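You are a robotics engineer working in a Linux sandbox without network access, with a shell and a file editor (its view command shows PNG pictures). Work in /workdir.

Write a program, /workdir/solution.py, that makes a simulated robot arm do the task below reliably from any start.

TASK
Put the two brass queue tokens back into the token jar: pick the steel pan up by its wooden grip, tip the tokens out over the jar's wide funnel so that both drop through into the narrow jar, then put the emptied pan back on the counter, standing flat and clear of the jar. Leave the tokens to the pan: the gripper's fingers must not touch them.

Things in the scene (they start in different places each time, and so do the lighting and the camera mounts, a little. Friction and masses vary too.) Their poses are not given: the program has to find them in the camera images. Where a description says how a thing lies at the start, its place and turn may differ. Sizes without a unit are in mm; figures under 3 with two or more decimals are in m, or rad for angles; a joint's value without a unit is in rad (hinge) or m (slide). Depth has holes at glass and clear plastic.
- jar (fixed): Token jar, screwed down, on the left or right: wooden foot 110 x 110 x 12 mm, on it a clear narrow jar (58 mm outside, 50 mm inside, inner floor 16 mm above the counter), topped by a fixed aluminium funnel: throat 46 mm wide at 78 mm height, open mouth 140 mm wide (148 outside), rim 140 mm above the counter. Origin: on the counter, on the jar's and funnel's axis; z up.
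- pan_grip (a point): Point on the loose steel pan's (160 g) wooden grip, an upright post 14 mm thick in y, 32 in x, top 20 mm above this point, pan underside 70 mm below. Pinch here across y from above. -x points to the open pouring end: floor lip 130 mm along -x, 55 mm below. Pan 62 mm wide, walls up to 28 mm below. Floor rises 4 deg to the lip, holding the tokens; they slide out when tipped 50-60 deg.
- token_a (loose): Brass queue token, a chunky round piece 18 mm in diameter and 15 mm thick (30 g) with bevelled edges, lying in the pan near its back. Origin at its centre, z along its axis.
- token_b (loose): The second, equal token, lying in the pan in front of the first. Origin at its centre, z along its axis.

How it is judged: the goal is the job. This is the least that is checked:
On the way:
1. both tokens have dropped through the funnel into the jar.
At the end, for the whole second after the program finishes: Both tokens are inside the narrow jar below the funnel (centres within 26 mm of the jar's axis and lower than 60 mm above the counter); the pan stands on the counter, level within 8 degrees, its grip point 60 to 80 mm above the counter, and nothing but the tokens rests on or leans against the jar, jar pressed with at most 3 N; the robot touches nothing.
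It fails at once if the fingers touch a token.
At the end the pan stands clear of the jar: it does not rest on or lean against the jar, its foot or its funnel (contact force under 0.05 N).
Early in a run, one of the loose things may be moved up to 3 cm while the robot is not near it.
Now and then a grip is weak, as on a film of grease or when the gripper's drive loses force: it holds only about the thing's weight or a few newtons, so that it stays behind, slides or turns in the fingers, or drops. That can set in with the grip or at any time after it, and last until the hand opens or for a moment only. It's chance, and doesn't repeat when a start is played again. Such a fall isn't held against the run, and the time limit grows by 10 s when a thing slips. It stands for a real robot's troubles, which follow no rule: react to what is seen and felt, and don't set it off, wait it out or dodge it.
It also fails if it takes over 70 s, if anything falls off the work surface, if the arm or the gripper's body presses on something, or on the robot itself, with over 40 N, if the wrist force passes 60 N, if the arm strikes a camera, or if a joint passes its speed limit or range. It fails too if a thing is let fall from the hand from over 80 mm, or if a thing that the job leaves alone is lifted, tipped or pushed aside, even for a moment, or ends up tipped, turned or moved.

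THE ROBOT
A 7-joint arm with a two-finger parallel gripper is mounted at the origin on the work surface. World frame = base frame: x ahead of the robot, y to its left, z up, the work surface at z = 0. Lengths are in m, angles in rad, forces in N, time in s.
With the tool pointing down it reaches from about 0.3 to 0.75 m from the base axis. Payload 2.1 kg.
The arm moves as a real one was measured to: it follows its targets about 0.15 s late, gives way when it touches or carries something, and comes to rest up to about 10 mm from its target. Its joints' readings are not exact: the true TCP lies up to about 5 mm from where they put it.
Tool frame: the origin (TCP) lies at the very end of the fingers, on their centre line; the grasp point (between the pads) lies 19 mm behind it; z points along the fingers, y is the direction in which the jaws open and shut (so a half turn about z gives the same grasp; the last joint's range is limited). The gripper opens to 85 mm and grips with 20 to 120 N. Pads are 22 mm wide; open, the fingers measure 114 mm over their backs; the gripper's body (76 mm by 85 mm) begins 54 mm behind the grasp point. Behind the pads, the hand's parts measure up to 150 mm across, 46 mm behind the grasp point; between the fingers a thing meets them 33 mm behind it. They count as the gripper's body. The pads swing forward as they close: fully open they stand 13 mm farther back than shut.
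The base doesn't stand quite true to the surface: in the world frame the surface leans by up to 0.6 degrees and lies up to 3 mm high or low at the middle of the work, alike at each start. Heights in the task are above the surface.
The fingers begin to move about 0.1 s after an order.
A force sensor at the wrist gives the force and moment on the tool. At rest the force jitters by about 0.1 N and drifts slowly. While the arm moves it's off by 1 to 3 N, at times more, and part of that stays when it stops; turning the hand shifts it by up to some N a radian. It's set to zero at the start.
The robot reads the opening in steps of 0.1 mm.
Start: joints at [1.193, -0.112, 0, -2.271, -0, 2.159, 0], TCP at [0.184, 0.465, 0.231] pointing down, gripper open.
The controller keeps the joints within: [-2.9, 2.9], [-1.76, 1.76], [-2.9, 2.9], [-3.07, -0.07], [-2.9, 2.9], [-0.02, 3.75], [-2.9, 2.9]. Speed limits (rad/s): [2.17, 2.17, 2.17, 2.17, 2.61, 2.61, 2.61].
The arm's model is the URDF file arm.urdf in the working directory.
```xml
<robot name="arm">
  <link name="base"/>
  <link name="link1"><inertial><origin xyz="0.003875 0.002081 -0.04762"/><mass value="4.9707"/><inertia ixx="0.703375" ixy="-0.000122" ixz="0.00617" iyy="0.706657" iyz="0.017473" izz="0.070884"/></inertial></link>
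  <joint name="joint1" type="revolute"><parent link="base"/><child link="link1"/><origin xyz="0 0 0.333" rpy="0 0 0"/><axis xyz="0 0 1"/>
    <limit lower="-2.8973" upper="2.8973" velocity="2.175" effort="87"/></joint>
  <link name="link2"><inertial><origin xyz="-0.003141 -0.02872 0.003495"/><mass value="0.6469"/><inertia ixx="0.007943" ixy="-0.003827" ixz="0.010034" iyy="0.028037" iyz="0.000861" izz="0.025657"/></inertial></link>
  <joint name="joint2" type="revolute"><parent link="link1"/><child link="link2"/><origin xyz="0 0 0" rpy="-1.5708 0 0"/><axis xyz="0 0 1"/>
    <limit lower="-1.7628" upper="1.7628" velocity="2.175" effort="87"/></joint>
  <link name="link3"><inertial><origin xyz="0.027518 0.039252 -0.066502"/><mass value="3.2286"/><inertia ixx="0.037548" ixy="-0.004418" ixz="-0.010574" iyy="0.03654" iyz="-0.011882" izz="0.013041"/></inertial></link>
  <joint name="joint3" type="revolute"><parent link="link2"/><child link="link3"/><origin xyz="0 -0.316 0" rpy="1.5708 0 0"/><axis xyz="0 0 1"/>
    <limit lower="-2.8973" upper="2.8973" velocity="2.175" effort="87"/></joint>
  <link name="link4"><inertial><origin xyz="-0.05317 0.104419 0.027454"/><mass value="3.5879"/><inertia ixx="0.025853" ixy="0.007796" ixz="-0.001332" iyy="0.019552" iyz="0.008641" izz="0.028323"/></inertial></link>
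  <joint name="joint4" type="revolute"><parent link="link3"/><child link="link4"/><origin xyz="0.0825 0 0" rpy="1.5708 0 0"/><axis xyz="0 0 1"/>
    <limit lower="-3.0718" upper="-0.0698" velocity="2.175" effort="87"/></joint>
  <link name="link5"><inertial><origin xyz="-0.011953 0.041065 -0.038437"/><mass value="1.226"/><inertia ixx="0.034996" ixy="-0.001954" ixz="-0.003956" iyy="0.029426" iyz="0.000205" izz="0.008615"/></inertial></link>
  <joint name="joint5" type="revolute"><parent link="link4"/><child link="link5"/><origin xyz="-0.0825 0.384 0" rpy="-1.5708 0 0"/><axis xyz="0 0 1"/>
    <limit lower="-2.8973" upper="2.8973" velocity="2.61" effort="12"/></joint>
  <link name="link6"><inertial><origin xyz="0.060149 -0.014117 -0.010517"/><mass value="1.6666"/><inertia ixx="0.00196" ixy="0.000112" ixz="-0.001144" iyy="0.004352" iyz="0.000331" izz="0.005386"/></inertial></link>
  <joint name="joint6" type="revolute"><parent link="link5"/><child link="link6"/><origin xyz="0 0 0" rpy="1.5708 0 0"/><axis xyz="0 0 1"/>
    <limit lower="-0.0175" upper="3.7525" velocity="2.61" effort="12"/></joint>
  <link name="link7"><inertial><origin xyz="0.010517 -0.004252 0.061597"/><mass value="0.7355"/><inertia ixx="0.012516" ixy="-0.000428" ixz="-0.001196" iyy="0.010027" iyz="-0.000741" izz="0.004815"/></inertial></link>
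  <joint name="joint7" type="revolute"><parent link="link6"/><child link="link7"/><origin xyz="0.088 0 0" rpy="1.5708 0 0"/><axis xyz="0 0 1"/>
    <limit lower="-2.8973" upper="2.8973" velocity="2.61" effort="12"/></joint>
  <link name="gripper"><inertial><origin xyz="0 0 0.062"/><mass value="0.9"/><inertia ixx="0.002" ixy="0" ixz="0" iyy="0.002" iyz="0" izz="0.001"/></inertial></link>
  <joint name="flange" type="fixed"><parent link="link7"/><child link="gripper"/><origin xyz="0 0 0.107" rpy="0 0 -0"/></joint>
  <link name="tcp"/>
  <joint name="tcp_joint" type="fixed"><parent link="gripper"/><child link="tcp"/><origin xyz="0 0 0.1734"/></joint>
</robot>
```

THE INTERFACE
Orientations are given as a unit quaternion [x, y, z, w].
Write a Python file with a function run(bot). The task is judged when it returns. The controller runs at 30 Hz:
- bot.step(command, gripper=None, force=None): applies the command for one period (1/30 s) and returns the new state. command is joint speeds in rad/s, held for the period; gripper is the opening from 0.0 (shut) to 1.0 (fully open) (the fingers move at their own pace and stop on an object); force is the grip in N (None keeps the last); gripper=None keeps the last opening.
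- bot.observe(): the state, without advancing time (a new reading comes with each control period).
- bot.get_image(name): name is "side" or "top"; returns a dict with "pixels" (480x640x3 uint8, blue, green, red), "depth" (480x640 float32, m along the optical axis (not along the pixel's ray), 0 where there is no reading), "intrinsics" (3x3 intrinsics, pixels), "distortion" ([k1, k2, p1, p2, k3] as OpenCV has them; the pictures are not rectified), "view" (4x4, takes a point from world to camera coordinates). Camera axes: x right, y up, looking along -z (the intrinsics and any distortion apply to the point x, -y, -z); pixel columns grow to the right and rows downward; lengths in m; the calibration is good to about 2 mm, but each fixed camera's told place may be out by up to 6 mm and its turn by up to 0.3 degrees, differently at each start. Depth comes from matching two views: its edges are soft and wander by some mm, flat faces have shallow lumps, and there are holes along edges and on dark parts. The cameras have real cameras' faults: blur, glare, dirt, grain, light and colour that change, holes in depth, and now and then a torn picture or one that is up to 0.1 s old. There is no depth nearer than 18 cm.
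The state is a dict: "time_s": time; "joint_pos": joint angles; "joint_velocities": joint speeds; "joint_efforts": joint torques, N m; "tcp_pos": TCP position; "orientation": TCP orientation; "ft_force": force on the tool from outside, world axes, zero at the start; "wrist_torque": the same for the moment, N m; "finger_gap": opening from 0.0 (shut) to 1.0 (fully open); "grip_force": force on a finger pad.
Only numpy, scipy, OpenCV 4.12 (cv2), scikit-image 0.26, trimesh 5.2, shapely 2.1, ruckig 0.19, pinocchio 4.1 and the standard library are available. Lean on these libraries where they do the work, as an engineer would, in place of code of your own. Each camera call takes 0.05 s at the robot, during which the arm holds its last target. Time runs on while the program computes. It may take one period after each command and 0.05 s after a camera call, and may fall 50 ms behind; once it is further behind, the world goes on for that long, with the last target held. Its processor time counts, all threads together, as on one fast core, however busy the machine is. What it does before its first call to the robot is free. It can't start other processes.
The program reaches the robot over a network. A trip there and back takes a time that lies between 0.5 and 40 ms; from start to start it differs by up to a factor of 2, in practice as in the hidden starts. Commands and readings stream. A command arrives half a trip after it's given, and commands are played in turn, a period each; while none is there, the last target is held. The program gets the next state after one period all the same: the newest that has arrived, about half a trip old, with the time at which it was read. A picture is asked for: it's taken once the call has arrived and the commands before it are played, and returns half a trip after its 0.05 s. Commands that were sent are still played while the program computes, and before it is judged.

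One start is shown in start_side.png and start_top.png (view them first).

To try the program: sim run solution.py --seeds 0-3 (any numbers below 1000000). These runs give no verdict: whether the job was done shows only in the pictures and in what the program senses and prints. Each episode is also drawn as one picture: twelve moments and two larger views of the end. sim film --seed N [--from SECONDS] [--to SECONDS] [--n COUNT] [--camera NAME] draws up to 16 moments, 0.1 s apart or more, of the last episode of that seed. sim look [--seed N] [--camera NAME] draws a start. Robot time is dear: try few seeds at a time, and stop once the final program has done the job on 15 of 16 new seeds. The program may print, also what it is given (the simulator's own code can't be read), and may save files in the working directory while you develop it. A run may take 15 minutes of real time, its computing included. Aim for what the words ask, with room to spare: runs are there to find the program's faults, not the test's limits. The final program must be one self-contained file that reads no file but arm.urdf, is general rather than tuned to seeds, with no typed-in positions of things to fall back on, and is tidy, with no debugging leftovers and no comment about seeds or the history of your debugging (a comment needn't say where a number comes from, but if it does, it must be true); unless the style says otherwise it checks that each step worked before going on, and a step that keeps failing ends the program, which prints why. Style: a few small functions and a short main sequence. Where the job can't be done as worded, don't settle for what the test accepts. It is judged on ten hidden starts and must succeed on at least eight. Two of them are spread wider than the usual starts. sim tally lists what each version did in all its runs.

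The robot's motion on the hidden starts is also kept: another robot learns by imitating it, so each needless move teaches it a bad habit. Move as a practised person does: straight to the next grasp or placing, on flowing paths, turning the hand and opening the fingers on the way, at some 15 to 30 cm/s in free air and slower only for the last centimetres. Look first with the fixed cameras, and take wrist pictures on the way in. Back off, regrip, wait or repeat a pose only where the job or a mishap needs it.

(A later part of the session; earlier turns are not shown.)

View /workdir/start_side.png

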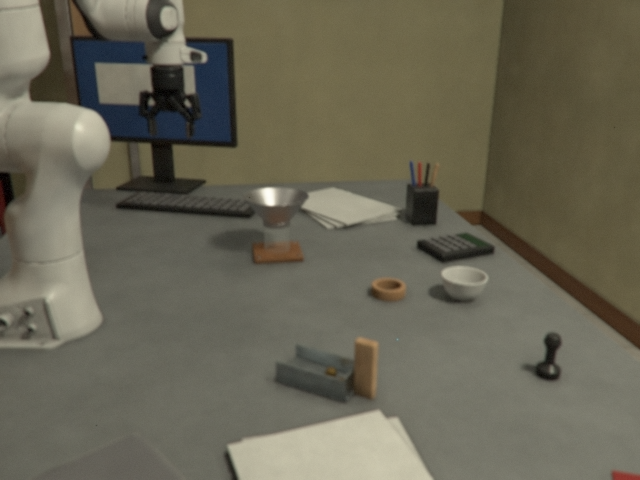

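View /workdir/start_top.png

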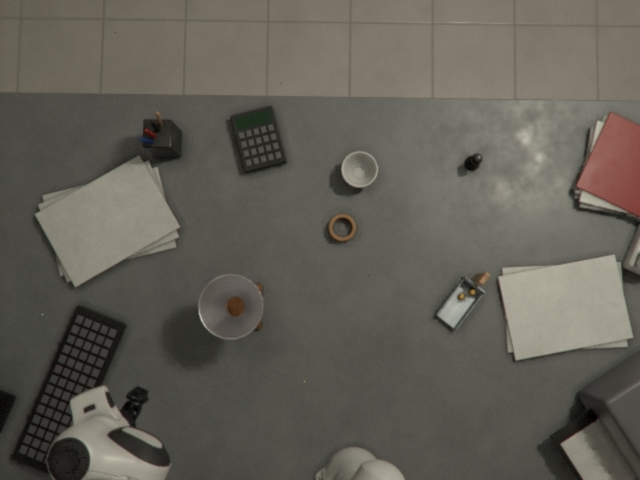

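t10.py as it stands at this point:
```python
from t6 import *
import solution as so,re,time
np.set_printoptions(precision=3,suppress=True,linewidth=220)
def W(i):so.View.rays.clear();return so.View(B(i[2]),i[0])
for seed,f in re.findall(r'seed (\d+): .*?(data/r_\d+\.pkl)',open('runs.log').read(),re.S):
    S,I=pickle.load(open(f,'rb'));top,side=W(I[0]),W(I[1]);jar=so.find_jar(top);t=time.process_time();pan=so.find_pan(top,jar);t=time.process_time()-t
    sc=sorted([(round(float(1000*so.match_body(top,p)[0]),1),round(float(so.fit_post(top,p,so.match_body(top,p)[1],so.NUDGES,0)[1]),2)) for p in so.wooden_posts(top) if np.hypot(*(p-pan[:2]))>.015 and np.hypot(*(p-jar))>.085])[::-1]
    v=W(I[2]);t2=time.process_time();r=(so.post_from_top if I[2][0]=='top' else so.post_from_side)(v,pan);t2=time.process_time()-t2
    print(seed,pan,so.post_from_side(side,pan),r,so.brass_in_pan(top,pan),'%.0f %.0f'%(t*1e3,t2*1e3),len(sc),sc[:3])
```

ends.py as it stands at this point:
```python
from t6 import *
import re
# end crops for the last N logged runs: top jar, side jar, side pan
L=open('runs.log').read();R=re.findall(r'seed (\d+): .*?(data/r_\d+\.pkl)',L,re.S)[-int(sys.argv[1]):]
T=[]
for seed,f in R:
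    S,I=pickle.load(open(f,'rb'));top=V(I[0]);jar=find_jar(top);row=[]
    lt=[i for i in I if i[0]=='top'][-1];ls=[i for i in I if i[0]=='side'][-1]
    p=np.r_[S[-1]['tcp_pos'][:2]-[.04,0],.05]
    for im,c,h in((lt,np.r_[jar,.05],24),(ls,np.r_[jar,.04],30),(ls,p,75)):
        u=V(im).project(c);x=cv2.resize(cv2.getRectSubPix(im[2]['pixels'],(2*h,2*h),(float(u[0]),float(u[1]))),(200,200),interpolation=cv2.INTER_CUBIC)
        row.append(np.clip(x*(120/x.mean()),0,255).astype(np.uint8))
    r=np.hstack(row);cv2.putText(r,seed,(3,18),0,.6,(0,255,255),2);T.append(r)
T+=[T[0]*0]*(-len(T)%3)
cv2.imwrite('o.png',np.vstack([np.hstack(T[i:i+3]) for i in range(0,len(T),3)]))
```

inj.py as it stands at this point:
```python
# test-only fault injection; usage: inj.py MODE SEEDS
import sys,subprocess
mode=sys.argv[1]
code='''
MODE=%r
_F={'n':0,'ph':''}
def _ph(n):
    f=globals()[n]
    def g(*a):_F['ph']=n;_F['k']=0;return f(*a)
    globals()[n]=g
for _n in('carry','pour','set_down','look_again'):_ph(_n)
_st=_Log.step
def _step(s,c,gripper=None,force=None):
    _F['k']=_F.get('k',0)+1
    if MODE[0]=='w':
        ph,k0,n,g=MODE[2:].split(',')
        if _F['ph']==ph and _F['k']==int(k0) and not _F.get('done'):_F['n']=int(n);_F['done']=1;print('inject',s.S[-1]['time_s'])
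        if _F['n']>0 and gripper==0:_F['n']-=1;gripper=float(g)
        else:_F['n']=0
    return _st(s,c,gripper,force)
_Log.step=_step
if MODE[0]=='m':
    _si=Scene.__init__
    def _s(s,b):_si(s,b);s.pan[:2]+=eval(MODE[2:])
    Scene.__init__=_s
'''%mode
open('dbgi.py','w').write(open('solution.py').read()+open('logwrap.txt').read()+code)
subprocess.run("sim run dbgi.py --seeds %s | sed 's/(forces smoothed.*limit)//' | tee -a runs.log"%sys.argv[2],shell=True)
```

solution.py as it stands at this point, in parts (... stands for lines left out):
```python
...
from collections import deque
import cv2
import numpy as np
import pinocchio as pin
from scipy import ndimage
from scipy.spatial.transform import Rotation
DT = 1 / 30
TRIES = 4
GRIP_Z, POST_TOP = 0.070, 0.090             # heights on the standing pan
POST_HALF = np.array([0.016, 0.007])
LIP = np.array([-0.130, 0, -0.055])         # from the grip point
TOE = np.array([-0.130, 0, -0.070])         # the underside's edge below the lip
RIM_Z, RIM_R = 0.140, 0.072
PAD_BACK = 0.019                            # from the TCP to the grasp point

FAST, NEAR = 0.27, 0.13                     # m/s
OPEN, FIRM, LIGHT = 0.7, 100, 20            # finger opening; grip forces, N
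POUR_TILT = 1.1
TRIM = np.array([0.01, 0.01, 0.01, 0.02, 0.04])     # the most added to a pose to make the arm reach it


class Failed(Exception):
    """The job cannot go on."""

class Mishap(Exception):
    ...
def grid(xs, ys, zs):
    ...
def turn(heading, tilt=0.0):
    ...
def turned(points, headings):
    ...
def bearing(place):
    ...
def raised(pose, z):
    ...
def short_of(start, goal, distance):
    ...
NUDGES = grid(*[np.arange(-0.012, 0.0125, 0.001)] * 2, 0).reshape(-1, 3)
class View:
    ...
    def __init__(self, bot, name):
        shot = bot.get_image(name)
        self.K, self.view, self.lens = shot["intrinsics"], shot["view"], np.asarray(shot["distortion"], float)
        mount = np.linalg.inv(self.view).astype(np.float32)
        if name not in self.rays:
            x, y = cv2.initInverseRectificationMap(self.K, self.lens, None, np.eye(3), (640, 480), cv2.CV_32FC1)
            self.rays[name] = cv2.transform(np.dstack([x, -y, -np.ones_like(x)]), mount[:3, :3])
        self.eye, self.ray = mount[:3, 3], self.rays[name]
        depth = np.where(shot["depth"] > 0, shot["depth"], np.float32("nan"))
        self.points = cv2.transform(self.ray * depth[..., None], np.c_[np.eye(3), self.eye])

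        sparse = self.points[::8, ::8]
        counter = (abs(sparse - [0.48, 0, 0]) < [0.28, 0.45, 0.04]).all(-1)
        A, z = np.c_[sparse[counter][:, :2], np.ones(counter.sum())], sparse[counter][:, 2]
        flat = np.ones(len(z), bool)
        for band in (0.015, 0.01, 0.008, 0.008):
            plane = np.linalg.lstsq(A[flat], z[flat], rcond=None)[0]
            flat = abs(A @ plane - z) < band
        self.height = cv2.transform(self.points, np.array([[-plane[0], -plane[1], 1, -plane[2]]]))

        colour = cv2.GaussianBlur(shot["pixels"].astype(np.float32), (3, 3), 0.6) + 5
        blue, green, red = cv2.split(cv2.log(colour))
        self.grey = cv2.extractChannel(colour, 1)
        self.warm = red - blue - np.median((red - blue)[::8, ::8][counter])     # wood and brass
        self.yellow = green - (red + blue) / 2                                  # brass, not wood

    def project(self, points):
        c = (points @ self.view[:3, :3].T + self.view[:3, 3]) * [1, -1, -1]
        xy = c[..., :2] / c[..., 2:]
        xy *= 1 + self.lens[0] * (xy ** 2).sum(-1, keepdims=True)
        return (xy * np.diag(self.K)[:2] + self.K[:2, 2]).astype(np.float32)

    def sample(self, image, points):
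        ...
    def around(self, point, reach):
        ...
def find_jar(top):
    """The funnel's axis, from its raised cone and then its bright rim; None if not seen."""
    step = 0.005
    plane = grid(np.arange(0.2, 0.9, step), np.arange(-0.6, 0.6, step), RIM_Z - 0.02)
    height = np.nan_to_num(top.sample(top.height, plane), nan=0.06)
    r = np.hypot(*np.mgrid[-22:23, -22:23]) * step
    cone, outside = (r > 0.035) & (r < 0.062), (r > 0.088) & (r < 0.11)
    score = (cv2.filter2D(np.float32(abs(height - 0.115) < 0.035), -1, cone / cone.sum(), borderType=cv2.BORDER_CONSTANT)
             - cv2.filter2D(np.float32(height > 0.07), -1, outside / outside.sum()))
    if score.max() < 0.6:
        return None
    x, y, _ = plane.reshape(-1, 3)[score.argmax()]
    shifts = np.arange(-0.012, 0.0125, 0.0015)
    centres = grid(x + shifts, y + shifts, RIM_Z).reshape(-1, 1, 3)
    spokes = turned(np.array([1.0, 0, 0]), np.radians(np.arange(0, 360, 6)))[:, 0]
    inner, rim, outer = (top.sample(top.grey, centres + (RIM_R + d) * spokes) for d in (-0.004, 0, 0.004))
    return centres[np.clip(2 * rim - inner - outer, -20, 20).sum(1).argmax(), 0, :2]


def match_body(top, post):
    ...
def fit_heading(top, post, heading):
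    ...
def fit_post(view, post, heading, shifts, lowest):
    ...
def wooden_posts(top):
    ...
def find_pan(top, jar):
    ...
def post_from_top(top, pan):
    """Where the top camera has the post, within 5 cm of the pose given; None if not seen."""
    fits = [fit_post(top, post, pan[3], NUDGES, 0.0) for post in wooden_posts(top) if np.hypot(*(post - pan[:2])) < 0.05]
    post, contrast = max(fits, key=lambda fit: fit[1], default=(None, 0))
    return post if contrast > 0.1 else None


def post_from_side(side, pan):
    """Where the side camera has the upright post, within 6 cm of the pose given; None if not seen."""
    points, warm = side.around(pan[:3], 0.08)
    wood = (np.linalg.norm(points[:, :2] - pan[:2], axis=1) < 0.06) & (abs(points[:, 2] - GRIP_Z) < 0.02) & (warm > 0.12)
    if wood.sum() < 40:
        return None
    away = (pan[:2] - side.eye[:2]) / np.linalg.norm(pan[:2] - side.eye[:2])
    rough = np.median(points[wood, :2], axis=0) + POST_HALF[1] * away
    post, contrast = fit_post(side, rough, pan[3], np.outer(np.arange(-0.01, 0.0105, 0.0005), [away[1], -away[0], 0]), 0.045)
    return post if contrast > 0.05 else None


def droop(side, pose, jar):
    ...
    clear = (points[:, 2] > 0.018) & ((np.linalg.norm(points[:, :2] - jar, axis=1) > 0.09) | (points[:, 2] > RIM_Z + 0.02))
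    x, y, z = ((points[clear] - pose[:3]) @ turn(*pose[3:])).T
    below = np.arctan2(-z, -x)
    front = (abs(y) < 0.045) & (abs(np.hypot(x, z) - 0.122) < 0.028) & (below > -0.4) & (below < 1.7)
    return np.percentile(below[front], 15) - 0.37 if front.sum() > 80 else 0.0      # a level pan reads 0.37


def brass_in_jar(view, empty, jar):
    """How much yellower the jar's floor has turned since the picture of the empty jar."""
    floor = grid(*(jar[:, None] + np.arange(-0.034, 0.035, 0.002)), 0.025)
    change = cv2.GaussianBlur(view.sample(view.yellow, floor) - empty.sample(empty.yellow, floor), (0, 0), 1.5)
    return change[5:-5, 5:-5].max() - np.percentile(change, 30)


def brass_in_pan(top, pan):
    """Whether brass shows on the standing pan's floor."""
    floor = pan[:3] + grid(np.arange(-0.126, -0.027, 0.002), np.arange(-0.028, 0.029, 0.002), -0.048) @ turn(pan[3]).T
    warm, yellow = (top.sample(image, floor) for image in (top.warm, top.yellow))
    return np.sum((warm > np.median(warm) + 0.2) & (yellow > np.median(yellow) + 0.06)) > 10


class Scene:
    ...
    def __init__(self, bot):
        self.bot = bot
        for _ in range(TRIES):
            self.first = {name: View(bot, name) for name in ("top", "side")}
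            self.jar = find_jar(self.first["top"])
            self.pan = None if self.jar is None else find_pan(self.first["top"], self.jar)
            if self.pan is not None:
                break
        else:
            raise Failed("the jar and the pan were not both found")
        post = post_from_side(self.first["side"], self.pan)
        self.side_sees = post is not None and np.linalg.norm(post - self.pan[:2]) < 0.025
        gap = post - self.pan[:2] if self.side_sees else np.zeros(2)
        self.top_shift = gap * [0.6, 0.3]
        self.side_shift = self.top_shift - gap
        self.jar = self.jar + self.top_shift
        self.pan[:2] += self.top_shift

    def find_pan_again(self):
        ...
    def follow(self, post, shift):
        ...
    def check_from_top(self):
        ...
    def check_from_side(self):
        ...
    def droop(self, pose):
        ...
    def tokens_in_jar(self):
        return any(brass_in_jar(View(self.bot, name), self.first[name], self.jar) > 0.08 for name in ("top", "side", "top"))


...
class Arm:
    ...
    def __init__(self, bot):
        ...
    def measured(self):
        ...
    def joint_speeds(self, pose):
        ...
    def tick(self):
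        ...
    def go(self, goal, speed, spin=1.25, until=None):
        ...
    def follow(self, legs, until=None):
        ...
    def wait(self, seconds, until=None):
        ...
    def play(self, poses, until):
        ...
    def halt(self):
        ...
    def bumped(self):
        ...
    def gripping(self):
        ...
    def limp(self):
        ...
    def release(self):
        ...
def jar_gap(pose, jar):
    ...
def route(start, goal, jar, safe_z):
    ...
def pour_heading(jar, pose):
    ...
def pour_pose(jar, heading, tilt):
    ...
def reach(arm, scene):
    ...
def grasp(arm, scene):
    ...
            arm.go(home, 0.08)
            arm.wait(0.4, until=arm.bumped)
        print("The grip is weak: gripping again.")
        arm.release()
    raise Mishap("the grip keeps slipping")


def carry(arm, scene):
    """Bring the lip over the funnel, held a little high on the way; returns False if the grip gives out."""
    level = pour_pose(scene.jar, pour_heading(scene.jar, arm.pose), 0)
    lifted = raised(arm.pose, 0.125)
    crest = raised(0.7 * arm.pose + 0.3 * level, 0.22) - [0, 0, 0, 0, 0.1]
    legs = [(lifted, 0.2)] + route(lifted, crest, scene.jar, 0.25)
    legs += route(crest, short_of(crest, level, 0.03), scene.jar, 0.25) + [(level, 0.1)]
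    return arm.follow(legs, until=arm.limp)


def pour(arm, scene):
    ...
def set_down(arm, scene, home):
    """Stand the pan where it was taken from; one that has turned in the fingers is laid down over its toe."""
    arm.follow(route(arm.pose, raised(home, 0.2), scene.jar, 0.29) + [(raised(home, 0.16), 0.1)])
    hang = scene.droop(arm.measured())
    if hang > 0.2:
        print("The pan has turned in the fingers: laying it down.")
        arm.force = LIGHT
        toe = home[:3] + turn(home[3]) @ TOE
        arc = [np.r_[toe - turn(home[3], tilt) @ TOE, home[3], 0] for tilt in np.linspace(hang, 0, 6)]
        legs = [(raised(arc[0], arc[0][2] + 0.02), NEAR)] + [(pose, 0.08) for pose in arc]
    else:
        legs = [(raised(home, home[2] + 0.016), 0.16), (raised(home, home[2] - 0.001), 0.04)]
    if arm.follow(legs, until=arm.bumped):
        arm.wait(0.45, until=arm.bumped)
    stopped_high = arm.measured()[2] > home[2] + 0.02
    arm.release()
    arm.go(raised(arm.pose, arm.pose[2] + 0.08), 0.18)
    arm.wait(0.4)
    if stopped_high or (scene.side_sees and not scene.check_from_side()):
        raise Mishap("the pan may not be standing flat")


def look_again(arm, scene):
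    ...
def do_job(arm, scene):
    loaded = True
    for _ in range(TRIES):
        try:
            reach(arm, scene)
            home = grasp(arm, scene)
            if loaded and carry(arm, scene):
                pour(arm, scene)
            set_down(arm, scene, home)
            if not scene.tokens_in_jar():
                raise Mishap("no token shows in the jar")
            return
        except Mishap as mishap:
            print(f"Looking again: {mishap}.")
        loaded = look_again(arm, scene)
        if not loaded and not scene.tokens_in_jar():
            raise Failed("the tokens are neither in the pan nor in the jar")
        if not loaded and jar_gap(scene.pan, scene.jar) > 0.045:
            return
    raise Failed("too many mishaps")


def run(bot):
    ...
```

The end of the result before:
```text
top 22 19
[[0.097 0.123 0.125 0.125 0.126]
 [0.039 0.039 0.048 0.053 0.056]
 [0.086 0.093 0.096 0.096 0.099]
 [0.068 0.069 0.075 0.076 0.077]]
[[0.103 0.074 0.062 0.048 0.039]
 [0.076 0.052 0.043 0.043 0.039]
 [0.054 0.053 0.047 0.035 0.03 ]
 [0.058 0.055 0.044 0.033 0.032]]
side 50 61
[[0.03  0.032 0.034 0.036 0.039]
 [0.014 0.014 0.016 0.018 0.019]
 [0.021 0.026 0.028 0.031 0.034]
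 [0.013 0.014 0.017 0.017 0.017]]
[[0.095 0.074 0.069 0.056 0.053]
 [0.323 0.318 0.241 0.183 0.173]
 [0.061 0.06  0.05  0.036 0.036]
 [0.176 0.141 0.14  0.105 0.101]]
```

```bash
cd /workdir; python3 - <<'E'
s=open('solution.py').read()
def rep(a,b):
    global s
    assert s.count(a)==1,a
    s=s.replace(a,b)
def between(a,b,new):
    global s
    i=s.index(a);j=s.index(b,i);s=s[:i]+new+s[j:]
between("        colour = cv2.Gauss","    def project",'''        colour = cv2.GaussianBlur(shot["pixels"].astype(np.float32), (3, 3), 0.6)
        self.grey = cv2.extractChannel(colour, 1)
        # The offsets keep the grain in dark parts from showing as colour.
        self.warm = cv2.transform(cv2.log(colour + 5), np.array([[-1.0, 0, 1]]))            # wood and brass
        self.warm -= np.median(self.warm[::8, ::8][counter])
        self.yellow = cv2.transform(cv2.log(colour + 25), np.array([[-0.5, 1, -0.5]]))      # brass, not wood

''')
between("def brass_in_jar","def brass_in_pan",'''def brass_in_jar(top, empty, jar):
    """How much yellower the yellowest spot on the jar's floor is than in the picture of the empty jar."""
    floor = grid(*(jar[:, None] + np.arange(-0.034, 0.035, 0.002)), 0.025)
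    change = cv2.GaussianBlur(top.sample(top.yellow, floor) - empty.sample(empty.yellow, floor), (0, 0), 1.5)
    change = (change - np.percentile(change, 30)) * (top.sample(top.warm, floor) > 0.15)
    return change[5:-5, 5:-5].max()


''')
rep("np.median(yellow) + 0.06","np.median(yellow) + 0.04")
rep('''            self.first = {name: View(bot, name) for name in ("top", "side")}
''','''            self.first, side = View(bot, "top"), View(bot, "side")
''')
s=s.replace('self.first["top"]','self.first').replace('self.first["side"]','side')
rep('''View(self.bot, name), self.first[name], self.jar) > 0.08 for name in ("top", "side", "top"))''','''View(self.bot, "top"), self.first, self.jar) > 0.07 for _ in range(2))''')
rep('''            if loaded and carry(arm, scene):
                pour(arm, scene)
            set_down(arm, scene, home)
''','''            if loaded:
                carry(arm, scene, home)
                pour(arm, scene)
            set_down(arm, scene, home)
''')
rep('''def carry(arm, scene):
    """Bring the lip over the funnel, held a little high on the way; returns False if the grip gives out."""''','''def carry(arm, scene, home):
    """Bring the lip over the funnel, holding it a little up on the way; go back if the grip gives out."""''')
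rep("    return arm.follow(legs, until=arm.limp)\n",'''    if not arm.follow(legs, until=arm.limp):
        set_down(arm, scene, home)
        raise Mishap("the grip gave out on the way to the jar")
''')
rep("legs = [(raised(home, home[2] + 0.016), 0.16),","legs = [(raised(home, home[2] + 0.016 + 0.12 * max(hang, 0)), 0.16),")
open('solution.py','w').write(s)
E
python3 t10.py | grep -c True; python3 inj.py w:carry,25,12,0.163 16; python3 ends.py 1; python3 plot.py data/r_82035.pkl data/r_28338.pkl
```

View /workdir/p.png

```text
25
seed 16: ran (26.96 s)
  peaks : {'wrist_N': 4.53, 'joint_speed': 0.69}
  printed:
    inject 6.05
    Looking again: the grip gave out on the way to the jar.
    Done: brass shows in the jar and the pan is back on the counter.
    find_jar@0.0=[0.534 0.092] find_pan@0.0=[ 0.489 -0.12   0.07   0.227  0.   ] post_from_side@0.0=[ 0.49  -0.115] post_from_side@3.0=[ 0.49  -0.116] droop@3.0=0.01 droop@5.2=0.012 droop@7.7=0.052 post_from_side@10.4=[ 0.491 -0.119] droop@10.4=-0.018 find_pan@12.7=[ 0.49  -0.124  0.07   0.227  0.   ] post_from_side@12.7=[ 0.49 -0.12] brass_in_pan@12.7=1.0 post_from_side@14.3=[ 0.49 -0.12] droop@14.3=-0.012 droop@16.5=0.038 droop@18.2=0.022 droop@22.8=0.057 post_from_side@25.5=[ 0.492 -0.124] droop@25.5=-0.021 brass_in_jar@25.5=0.23
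    LOWGRIP 4.4667 15.725 6
    data/r_82035.pkl
seed 16 drawn, picture: /workdir/pics/film_38_16.png
1 run
```

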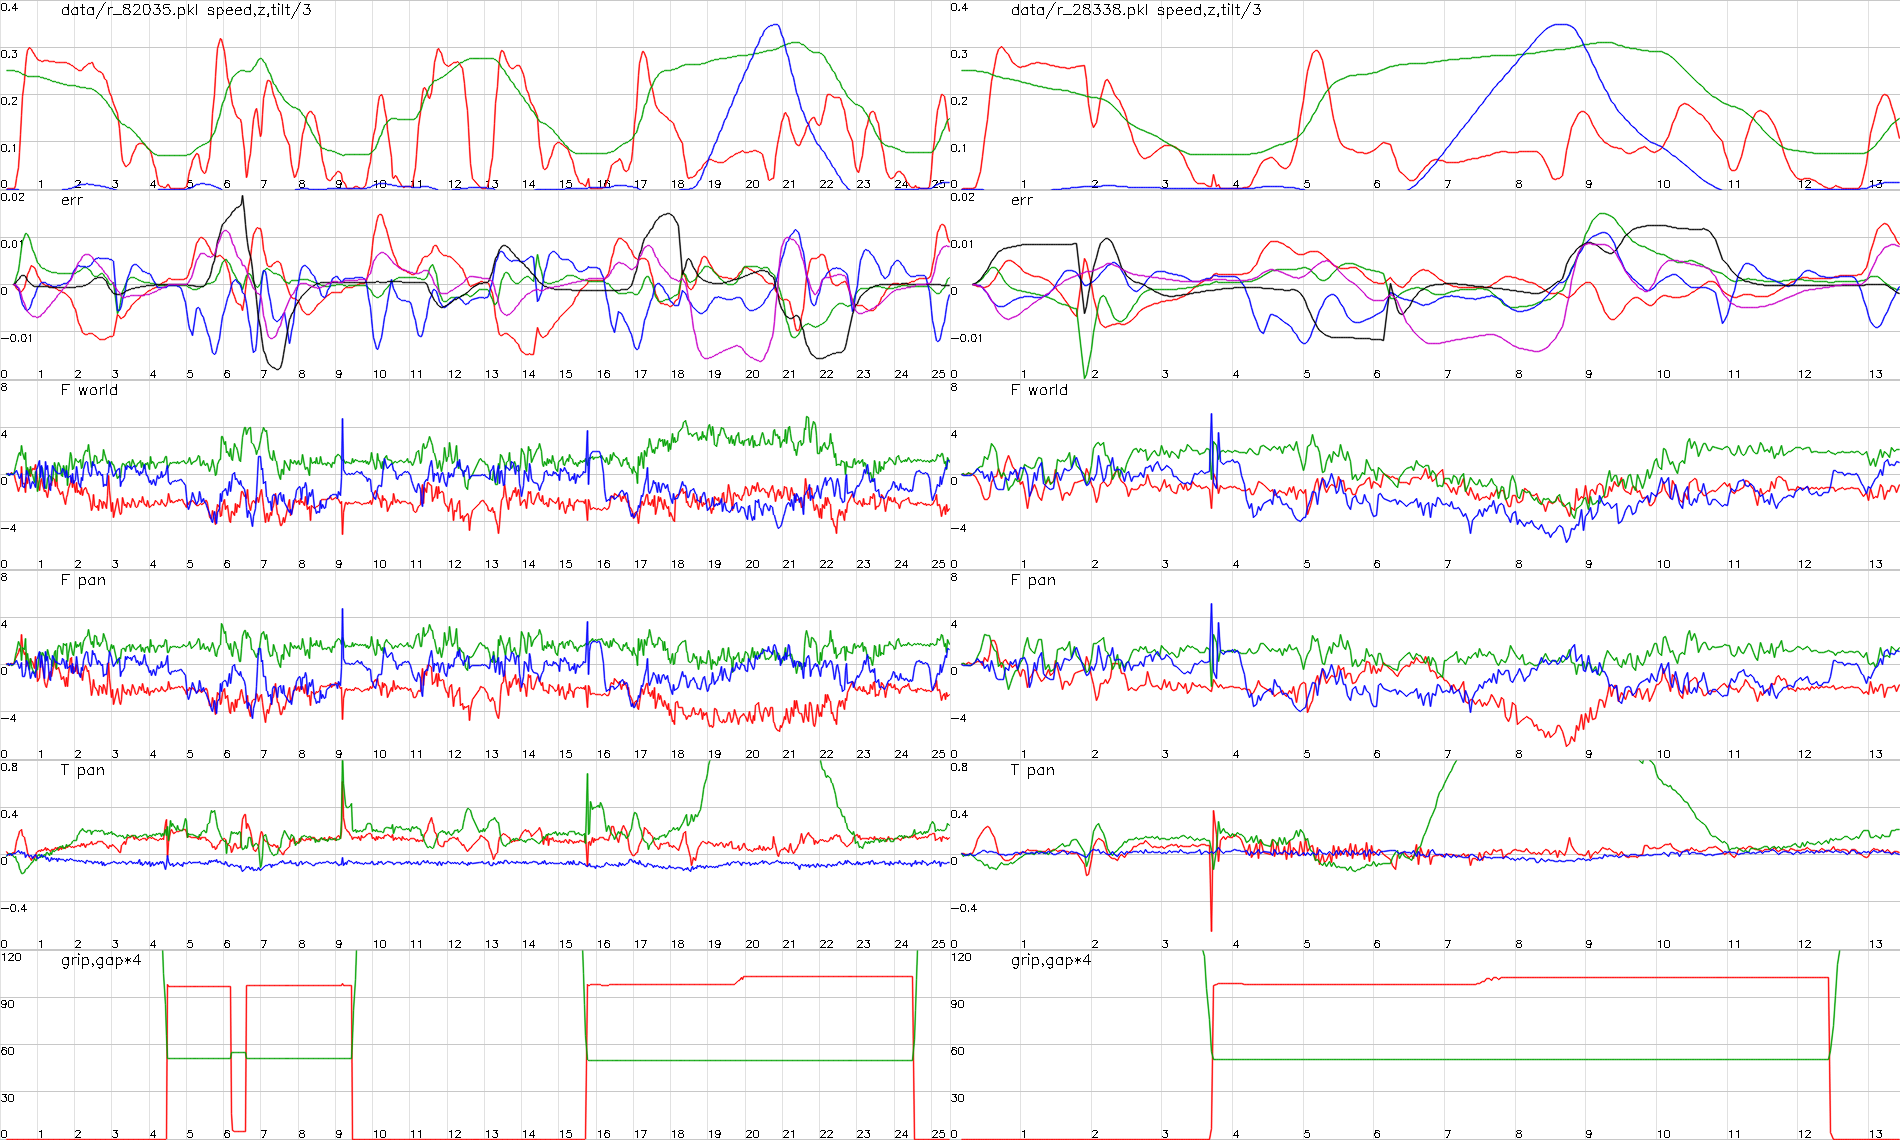

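```bash
cd /workdir; sed -i 's/^POUR_TILT = 1.1$/POUR_TILT = 1.15/; s/home\[2\] - 0.001/home[2] - 0.003/' solution.py; python3 kin.py | sed -n '1,3p;13,15p;19,21p'; sed -n '225,$p' solution.py; awk 'length>120' solution.py | wc -l
```

```text
margin
[[ 0.505  0.071  0.405 -0.296  0.826  0.191  4.     1.81   0.     0.023 15.9    7.     0.287  0.367 11.567]
 [ 0.543  0.286  0.405 -0.268 -0.203  0.197  4.     1.099  0.     0.023 15.967  5.     0.299  0.655 10.933]
err
[[ 0.517 -0.102  0.717  0.327 -0.42   0.658  7.     1.958  0.003  0.023 14.233  7.     0.294  0.414 10.133]
 [ 0.488 -0.069  0.716  0.297 -0.753  0.568  4.     1.958  0.003  0.023 14.533  7.     0.295  0.425 10.2  ]
clear
[[ 0.538  0.306  0.414 -0.299 -0.169  0.2    4.     1.077  0.     0.023 16.433  7.     0.252  0.231 12.567]
 [ 0.582  0.146  0.46  -0.255 -0.61   0.273  4.     1.174  0.     0.023 14.933  5.     0.299  0.655 10.467]
    points, _ = side.around(pose[:3], 0.17)
    clear = (points[:, 2] > 0.018) & ((np.linalg.norm(points[:, :2] - jar, axis=1) > 0.09) | (points[:, 2] > RIM_Z + 0.02))
    x, y, z = ((points[clear] - pose[:3]) @ turn(*pose[3:])).T
    below = np.arctan2(-z, -x)
    front = (abs(y) < 0.045) & (abs(np.hypot(x, z) - 0.122) < 0.028) & (below > -0.4) & (below < 1.7)
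    return np.percentile(below[front], 15) - 0.37 if front.sum() > 80 else 0.0      # a level pan reads 0.37


def brass_in_jar(top, empty, jar):
    """How much yellower the yellowest spot on the jar's floor is than in the picture of the empty jar."""
    floor = grid(*(jar[:, None] + np.arange(-0.034, 0.035, 0.002)), 0.025)
    change = cv2.GaussianBlur(top.sample(top.yellow, floor) - empty.sample(empty.yellow, floor), (0, 0), 1.5)
    change = (change - np.percentile(change, 30)) * (top.sample(top.warm, floor) > 0.15)
    return change[5:-5, 5:-5].max()


def brass_in_pan(top, pan):
    """Whether brass shows on the standing pan's floor."""
    floor = pan[:3] + grid(np.arange(-0.126, -0.027, 0.002), np.arange(-0.028, 0.029, 0.002), -0.048) @ turn(pan[3]).T
    warm, yellow = (top.sample(image, floor) for image in (top.warm, top.yellow))
    return np.sum((warm > np.median(warm) + 0.2) & (yellow > np.median(yellow) + 0.04)) > 10


class Scene:
    """The jar's axis and the pan's pose, with the two cameras' disagreement shared out between them."""

    def __init__(self, bot):
        self.bot = bot
        for _ in range(TRIES):
            self.first, side = View(bot, "top"), View(bot, "side")
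            self.jar = find_jar(self.first)
            self.pan = None if self.jar is None else find_pan(self.first, self.jar)
            if self.pan is not None:
                break
        else:
            raise Failed("the jar and the pan were not both found")
        post = post_from_side(side, self.pan)
        self.side_sees = post is not None and np.linalg.norm(post - self.pan[:2]) < 0.025
        gap = post - self.pan[:2] if self.side_sees else np.zeros(2)
        self.top_shift = gap * [0.6, 0.3]
        self.side_shift = self.top_shift - gap
        self.jar = self.jar + self.top_shift
        self.pan[:2] += self.top_shift

    def find_pan_again(self):
        """Find the pan afresh; returns whether it holds tokens, or None if it is not seen."""
        top = View(self.bot, "top")
        pan = find_pan(top, self.jar)
        if pan is None:
            return None
        self.pan = pan + np.r_[self.top_shift, 0, 0, 0]
        self.side_sees = self.side_sees and post_from_side(View(self.bot, "side"), self.pan) is not None
        return brass_in_pan(top, pan)

    def follow(self, post, shift):
        if post is not None and np.linalg.norm(post + shift - self.pan[:2]) > 0.007:
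            self.pan[:2] = post + shift

    def check_from_top(self):
        """Follow the pan if it has moved."""
        self.follow(post_from_top(View(self.bot, "top"), self.pan), self.top_shift)

    def check_from_side(self):
        """Follow the pan if it has moved; returns whether it is seen standing flat."""
        for _ in range(2):
            side = View(self.bot, "side")
            post = post_from_side(side, self.pan)
            self.follow(post, self.side_shift)
            if post is not None and abs(droop(side, self.pan, self.jar)) < 0.15:
                return True
        return False

    def droop(self, pose):
        return droop(View(self.bot, "side"), pose, self.jar)

    def tokens_in_jar(self):
        return any(brass_in_jar(View(self.bot, "top"), self.first, self.jar) > 0.07 for _ in range(2))


# ---------------------------------------------------------------- moving

class Arm:
    """Runs straight legs through a smoothing window, so that one leg flows into the next."""

    def __init__(self, bot):
        self.model = pin.buildModelFromUrdf("arm.urdf")
        self.data, self.tcp = self.model.createData(), self.model.getFrameId("tcp")
        self.bot, self.state = bot, bot.observe()
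        self.q = np.array(self.state["joint_pos"])
        self.pose = self.measured()
        self.window = np.hanning(15)[1:-1] / np.hanning(15).sum()
        self.recent = deque([self.pose] * len(self.window), len(self.window))
        self.sent = deque([self.pose] * 6, 6)           # reaches back as far as the arm lags
        self.trim = np.zeros(5)
        self.forces = deque([np.zeros(3)] * 20, 20)
        self.opening, self.fingers, self.force = OPEN, 1.0, FIRM
        self.holding, self.weak_ticks = False, 0

    def measured(self):
        R = Rotation.from_quat(self.state["orientation"]).as_matrix() * [1, -1, -1]
        heading, pitch, _ = Rotation.from_matrix(R).as_euler("ZYX")
        return np.r_[self.state["tcp_pos"] + PAD_BACK * R[:, 2], heading, -pitch]

    def joint_speeds(self, pose):
        """One step of inverse kinematics, with the elbow drawn upright as the hand moves."""
        R = turn(*pose[3:])
        J = pin.computeFrameJacobian(self.model, self.data, self.q, self.tcp, pin.LOCAL_WORLD_ALIGNED)
        now = pin.updateFramePlacement(self.model, self.data, self.tcp)
        error = np.r_[pose[:3] - PAD_BACK * R[:, 2] - now.translation, pin.log3(R * [1, -1, -1] @ now.rotation.T)]
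        inverse = J.T @ np.linalg.inv(J @ J.T + 2e-4 * np.eye(6))
        step = inverse @ error
        elbow = -2 * self.q[2] * np.linalg.norm(step) * np.eye(7)[2]
        step += elbow - inverse @ J @ elbow
        step /= max(1, (abs(step) / (0.75 * DT * self.model.velocityLimit)).max())
        limits = self.model.lowerPositionLimit + 0.06, self.model.upperPositionLimit - 0.06
        return (np.clip(self.q + step, *limits) - self.q) / DT

    def tick(self):
        self.recent.append(self.pose)
        self.sent.append(self.window @ np.array(self.recent))
        steady = abs(self.sent[-1] - self.sent[0]) < TRIM / 2                  # trim sag and friction on steady axes
        self.trim = np.clip(self.trim + 1.2 * DT * steady * (self.sent[0] - self.measured()), -TRIM, TRIM)
        speeds = self.joint_speeds(self.sent[-1] + self.trim)
        self.q = self.q + speeds * DT
        self.fingers += np.clip(self.opening - self.fingers, -2 * DT, 2 * DT)
        self.state = self.bot.step(speeds, gripper=self.fingers, force=self.force)
        self.forces.append(np.asarray(self.state["ft_force"]))
        self.weak_ticks = 0 if self.gripping() else self.weak_ticks + 1
        if self.holding and self.state["finger_gap"] < 0.09:
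            self.holding = False
            self.halt()
            raise Mishap("the pan has slipped out of the fingers")

    def go(self, goal, speed, spin=1.25, until=None):
        """Head for a pose; returns False, braking, if `until` comes true on the way."""
        way = goal - self.pose
        wrist_turn = np.hypot(way[3] - (bearing(goal) - bearing(self.pose)), 1.3 * way[4])
        steps = int(np.ceil(max(np.linalg.norm(way[:3]) / speed, wrist_turn / spin) / DT))
        return self.play(np.linspace(self.pose, goal, steps + 1)[1:], until)

    def follow(self, legs, until=None):
        return all(self.go(goal, speed, until=until) for goal, speed in legs)

    def wait(self, seconds, until=None):
        return self.play([self.pose] * round(seconds / DT), until)

    def play(self, poses, until):
        for self.pose in poses:
            self.tick()
            if until and until():
                self.halt()
                return False
        return True

    def halt(self):
        self.pose = np.r_[self.measured()[:3], self.sent[-1][3:]]
        self.recent.extend([self.sent[-1]] * len(self.window))

    def bumped(self):
        forces = np.array(self.forces)
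        return np.linalg.norm(forces[-2:].mean(0) - forces[:10].mean(0)) > 9

    def gripping(self):
        return 0.12 < self.state["finger_gap"] < 0.2 and self.state["grip_force"] > 0.8 * self.force

    def limp(self):
        return self.weak_ticks > 4

    def release(self):
        self.holding, self.opening, self.force = False, OPEN, FIRM
        self.wait(0.3)


def jar_gap(pose, jar):
    """The distance in plan from the pan's centre line to the funnel's rim."""
    line = pose[:2] + np.outer(np.linspace(0, 1, 8), (turn(pose[3]) @ LIP)[:2])
    return np.linalg.norm(line - jar, axis=1).min() - RIM_R


def route(start, goal, jar, safe_z):
    """Fast legs straight to a pose, but at `safe_z` or higher on the stretch that passes the jar."""
    near = [pose for pose in np.linspace(start, goal, 21) if jar_gap(pose, jar) < 0.07]
    return [(raised(pose, safe_z), FAST) for pose in near[:1] + near[-1:] if pose[2] < safe_z] + [(goal, FAST)]


def pour_heading(jar, pose):
    """Pour across the arm from the pan's side; the farther the jar, the more the grip swings in to stay in reach."""
    across = np.radians(np.interp(np.hypot(*jar), [0.56, 0.68], [60, 90]))
    return bearing(jar) + across * np.sign(bearing(pose) - bearing(jar))


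def pour_pose(jar, heading, tilt):
    """The pose that has the lip over the funnel, a little short of its axis."""
    grip = jar + (turn(heading) @ [0.022, 0, 0] - turn(heading, tilt) @ LIP)[:2]
    return np.r_[grip, np.interp(tilt, [0, POUR_TILT], [0.267, 0.295]), heading, tilt]


# ---------------------------------------------------------------- the steps

def reach(arm, scene):
    """Bring the open fingers round the post, looking once more on the way in."""
    above = short_of(raised(arm.pose, 0.185), raised(scene.pan, 0.185), 0.05)
    arm.follow(route(arm.pose, np.r_[above[:3], scene.pan[3:]], scene.jar, 0.21))
    if not scene.side_sees:
        scene.check_from_top()
    arm.go(raised(scene.pan, 0.145), 0.2)
    arm.go(raised(scene.pan, 0.125), 0.08)
    planned = scene.pan.copy()
    if scene.side_sees and not scene.check_from_side():
        raise Mishap("the pan is not where it was")
    if np.any(scene.pan != planned):
        arm.go(raised(scene.pan, 0.12), NEAR)
    if not (arm.go(scene.pan + [0, 0, 0.002, 0, 0], 0.09, until=arm.bumped) and arm.wait(0.3, until=arm.bumped)):
        raise Mishap("the fingers met something on the way down")


def grasp(arm, scene):
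    """Close on the post and ease the pan off the counter; returns the pose it was taken from."""
    for _ in range(TRIES):
        arm.opening = 0
        arm.wait(0.55)
        if not 0.1 < arm.state["finger_gap"] < 0.22:
            raise Mishap("the fingers did not close on the post")
        home = raised(arm.pose, arm.measured()[2])
        if arm.gripping():
            if (arm.go(raised(home, home[2] + 0.034), 0.07, until=lambda: not arm.gripping())
                    and arm.wait(0.1, until=lambda: not arm.gripping())
                    and not all(scene.droop(arm.measured()) > 0.11 for _ in range(2))):
                arm.holding = True
                return home
            arm.halt()
            arm.go(home, 0.08)
            arm.wait(0.4, until=arm.bumped)
        print("The grip is weak: gripping again.")
        arm.release()
    raise Mishap("the grip keeps slipping")


def carry(arm, scene, home):
    """Bring the lip over the funnel, holding it a little up on the way; go back if the grip gives out."""
    level = pour_pose(scene.jar, pour_heading(scene.jar, arm.pose), 0)
    lifted = raised(arm.pose, 0.125)
    crest = raised(0.7 * arm.pose + 0.3 * level, 0.22) - [0, 0, 0, 0, 0.1]
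    legs = [(lifted, 0.2)] + route(lifted, crest, scene.jar, 0.25)
    legs += route(crest, short_of(crest, level, 0.03), scene.jar, 0.25) + [(level, 0.1)]
    if not arm.follow(legs, until=arm.limp):
        set_down(arm, scene, home)
        raise Mishap("the grip gave out on the way to the jar")


def pour(arm, scene):
    """Tip the pan about its lip, allowing for any turn in the fingers, and start to level it on the way out."""
    heading = arm.pose[3]
    arm.go(pour_pose(scene.jar, heading, 0.06), NEAR, spin=0.4)
    turned_by = scene.droop(arm.measured())
    turned_by = turned_by if turned_by > 0.15 else 0
    for tilt in np.linspace(arm.pose[4] + turned_by, POUR_TILT, 9)[1:]:
        arm.go(pour_pose(scene.jar, heading, tilt) - [0, 0, 0, 0, turned_by], FAST, spin=0.75)
    arm.wait(0.3)
    arm.go(raised(pour_pose(scene.jar, heading, 0.5), 0.3), FAST)


def set_down(arm, scene, home):
    """Stand the pan where it was taken from; one that has turned in the fingers is laid down over its toe."""
    arm.follow(route(arm.pose, raised(home, 0.2), scene.jar, 0.29) + [(raised(home, 0.16), 0.1)])
    hang = scene.droop(arm.measured())
    if hang > 0.2:
        print("The pan has turned in the fingers: laying it down.")
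        arm.force = LIGHT
        toe = home[:3] + turn(home[3]) @ TOE
        arc = [np.r_[toe - turn(home[3], tilt) @ TOE, home[3], 0] for tilt in np.linspace(hang, 0, 6)]
        legs = [(raised(arc[0], arc[0][2] + 0.02), NEAR)] + [(pose, 0.08) for pose in arc]
    else:
        legs = [(raised(home, home[2] + 0.016 + 0.12 * max(hang, 0)), 0.16), (raised(home, home[2] - 0.003), 0.04)]
    if arm.follow(legs, until=arm.bumped):
        arm.wait(0.45, until=arm.bumped)
    stopped_high = arm.measured()[2] > home[2] + 0.02
    arm.release()
    arm.go(raised(arm.pose, arm.pose[2] + 0.08), 0.18)
    arm.wait(0.4)
    if stopped_high or (scene.side_sees and not scene.check_from_side()):
        raise Mishap("the pan may not be standing flat")


def look_again(arm, scene):
    """After a mishap, draw the hand out of the top camera's way and find the pan; returns whether it holds tokens."""
    arm.release()
    arm.go(raised(arm.pose, max(arm.pose[2], 0.22)), 0.2)
    over = bearing(arm.pose)
    for swing in (0.55, -0.55):
        aside = over + swing * np.sign(over)
        arm.go(np.r_[0.45 * np.cos(aside), 0.45 * np.sin(aside), 0.28, arm.pose[3], 0], FAST)
        arm.wait(0.5)
        for _ in range(2):
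            loaded = scene.find_pan_again()
            if loaded is not None:
                return loaded
    raise Failed("the pan is not standing anywhere in sight")


def do_job(arm, scene):
    loaded = True
    for _ in range(TRIES):
        try:
            reach(arm, scene)
            home = grasp(arm, scene)
            if loaded:
                carry(arm, scene, home)
                pour(arm, scene)
            set_down(arm, scene, home)
            if not scene.tokens_in_jar():
                raise Mishap("no token shows in the jar")
            return
        except Mishap as mishap:
            print(f"Looking again: {mishap}.")
        loaded = look_again(arm, scene)
        if not loaded and not scene.tokens_in_jar():
            raise Failed("the tokens are neither in the pan nor in the jar")
        if not loaded and jar_gap(scene.pan, scene.jar) > 0.045:
            return
    raise Failed("too many mishaps")


def run(bot):
    arm = Arm(bot)
    try:
        do_job(arm, Scene(bot))
        print("Done: brass shows in the jar and the pan is back on the counter.")
    except Failed as failure:
        print(f"Stopped: {failure}.")
5
```

```bash
cd /workdir; python3 - <<'E'
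s=open('solution.py').read()
def rep(a,b):
    global s
    assert s.count(a)==1,a
    s=s.replace(a,b)
rep("    loaded = True\n","    loaded, home = True, None\n")
rep("            home = grasp(arm, scene)\n","            taken_from = grasp(arm, scene)\n            home = taken_from if home is None else home\n")
rep("Stand the pan where it was taken from; one that","Stand the pan back in its place; one that")
rep('''    def gripping(self):
        return 0.12 < self.state["finger_gap"] < 0.2 and self.state["grip_force"] > 0.8 * self.force
''','''    def loose(self):
        return not 0.12 < self.state["finger_gap"] < 0.2 or self.state["grip_force"] < 0.8 * self.force
''')
rep("0 if self.gripping() else self.weak_ticks + 1","self.weak_ticks + 1 if self.loose() else 0")
rep('''        if arm.gripping():
            if (arm.go(raised(home, home[2] + 0.034), 0.07, until=lambda: not arm.gripping())
                    and arm.wait(0.1, until=lambda: not arm.gripping())
                    and not all(scene.droop(arm.measured()) > 0.11 for _ in range(2))):
''','''        if not arm.loose():
            held = arm.go(raised(home, home[2] + 0.034), 0.07, until=arm.loose) and arm.wait(0.1, until=arm.loose)
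            if held and any(scene.droop(arm.measured()) < 0.11 for _ in range(2)):
''')
rep('''    clear = (points[:, 2] > 0.018) & ((np.linalg.norm(points[:, :2] - jar, axis=1) > 0.09) | (points[:, 2] > RIM_Z + 0.02))
''','''    clear = points[:, 2] > np.where(np.linalg.norm(points[:, :2] - jar, axis=1) < 0.09, RIM_Z + 0.02, 0.018)
''')
rep('''    wood = (np.linalg.norm(points[:, :2] - pan[:2], axis=1) < 0.06) & (abs(points[:, 2] - GRIP_Z) < 0.02) & (warm > 0.12)
''','''    near = np.linalg.norm(points[:, :2] - pan[:2], axis=1) < 0.06
    wood = near & (abs(points[:, 2] - GRIP_Z) < 0.02) & (warm > 0.12)
''')
rep('''    post, contrast = fit_post(side, rough, pan[3], np.outer(np.arange(-0.01, 0.0105, 0.0005), [away[1], -away[0], 0]), 0.045)
''','''    sideways = np.outer(np.arange(-0.01, 0.0105, 0.0005), [away[1], -away[0], 0])
    post, contrast = fit_post(side, rough, pan[3], sideways, 0.045)
''')
rep('''    score = (cv2.filter2D(np.float32(abs(height - 0.115) < 0.035), -1, cone / cone.sum(), borderType=cv2.BORDER_CONSTANT)
             - cv2.filter2D(np.float32(height > 0.07), -1, outside / outside.sum()))
''','''    score = cv2.filter2D(np.float32(abs(height - 0.115) < 0.035), -1, cone / cone.sum(), borderType=cv2.BORDER_CONSTANT)
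    score -= cv2.filter2D(np.float32(height > 0.07), -1, outside / outside.sum())
''')
rep('''    fits = [fit_post(top, post, pan[3], NUDGES, 0.0) for post in wooden_posts(top) if np.hypot(*(post - pan[:2])) < 0.05]
''','''    near = [post for post in wooden_posts(top) if np.hypot(*(post - pan[:2])) < 0.05]
    fits = [fit_post(top, post, pan[3], NUDGES, 0.0) for post in near]
''')
open('solution.py','w').write(s)
s=open('inj.py').read()
s=s.replace("if MODE[0]=='m':","""if MODE[0]=='t':
    _js=Arm.joint_speeds;_me=Arm.measured
    def _o():return np.array([0,0,0,0,float(MODE[2:])*min(1,_F['k']/25) if _F['ph']=='set_down' else 0])
    Arm.joint_speeds=lambda s,p:_js(s,p+_o())
    Arm.measured=lambda s:_me(s)-_o()
if MODE[0]=='m':""")
open('inj.py','w').write(s)
E
python3 inj.py t:0.5 18; sim film --seed 18 --from 11 --to 16 --n 16 --camera side; cp pics/part_*_18.png a.png
```

View /workdir/a.png

```text
seed 18: ran (17.84 s)
  peaks : {'wrist_N': 15.82, 'joint_speed': 0.76}
  printed:
    The pan has turned in the fingers: laying it down.
    Looking again: the pan may not be standing flat.
    Done: brass shows in the jar and the pan is back on the counter.
    find_jar@0.0=[0.459 0.152] find_pan@0.0=[ 0.586 -0.159  0.07  -0.175  0.   ] post_from_side@0.0=[ 0.583 -0.151] post_from_side@3.3=[ 0.583 -0.151] droop@3.3=-0.008 droop@5.5=-0.006 droop@7.1=-0.033 droop@11.8=0.573 find_pan@16.3=[ 0.586 -0.163  0.07  -0.209  0.   ] post_from_side@16.3=[ 0.584 -0.155] brass_in_pan@16.3=0.0 brass_in_jar@16.3=0.115
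    data/r_5146.pkl
seed 18 drawn, picture: /workdir/pics/film_39_18.png
1 run
picture: /workdir/pics/part_2_18.png
```

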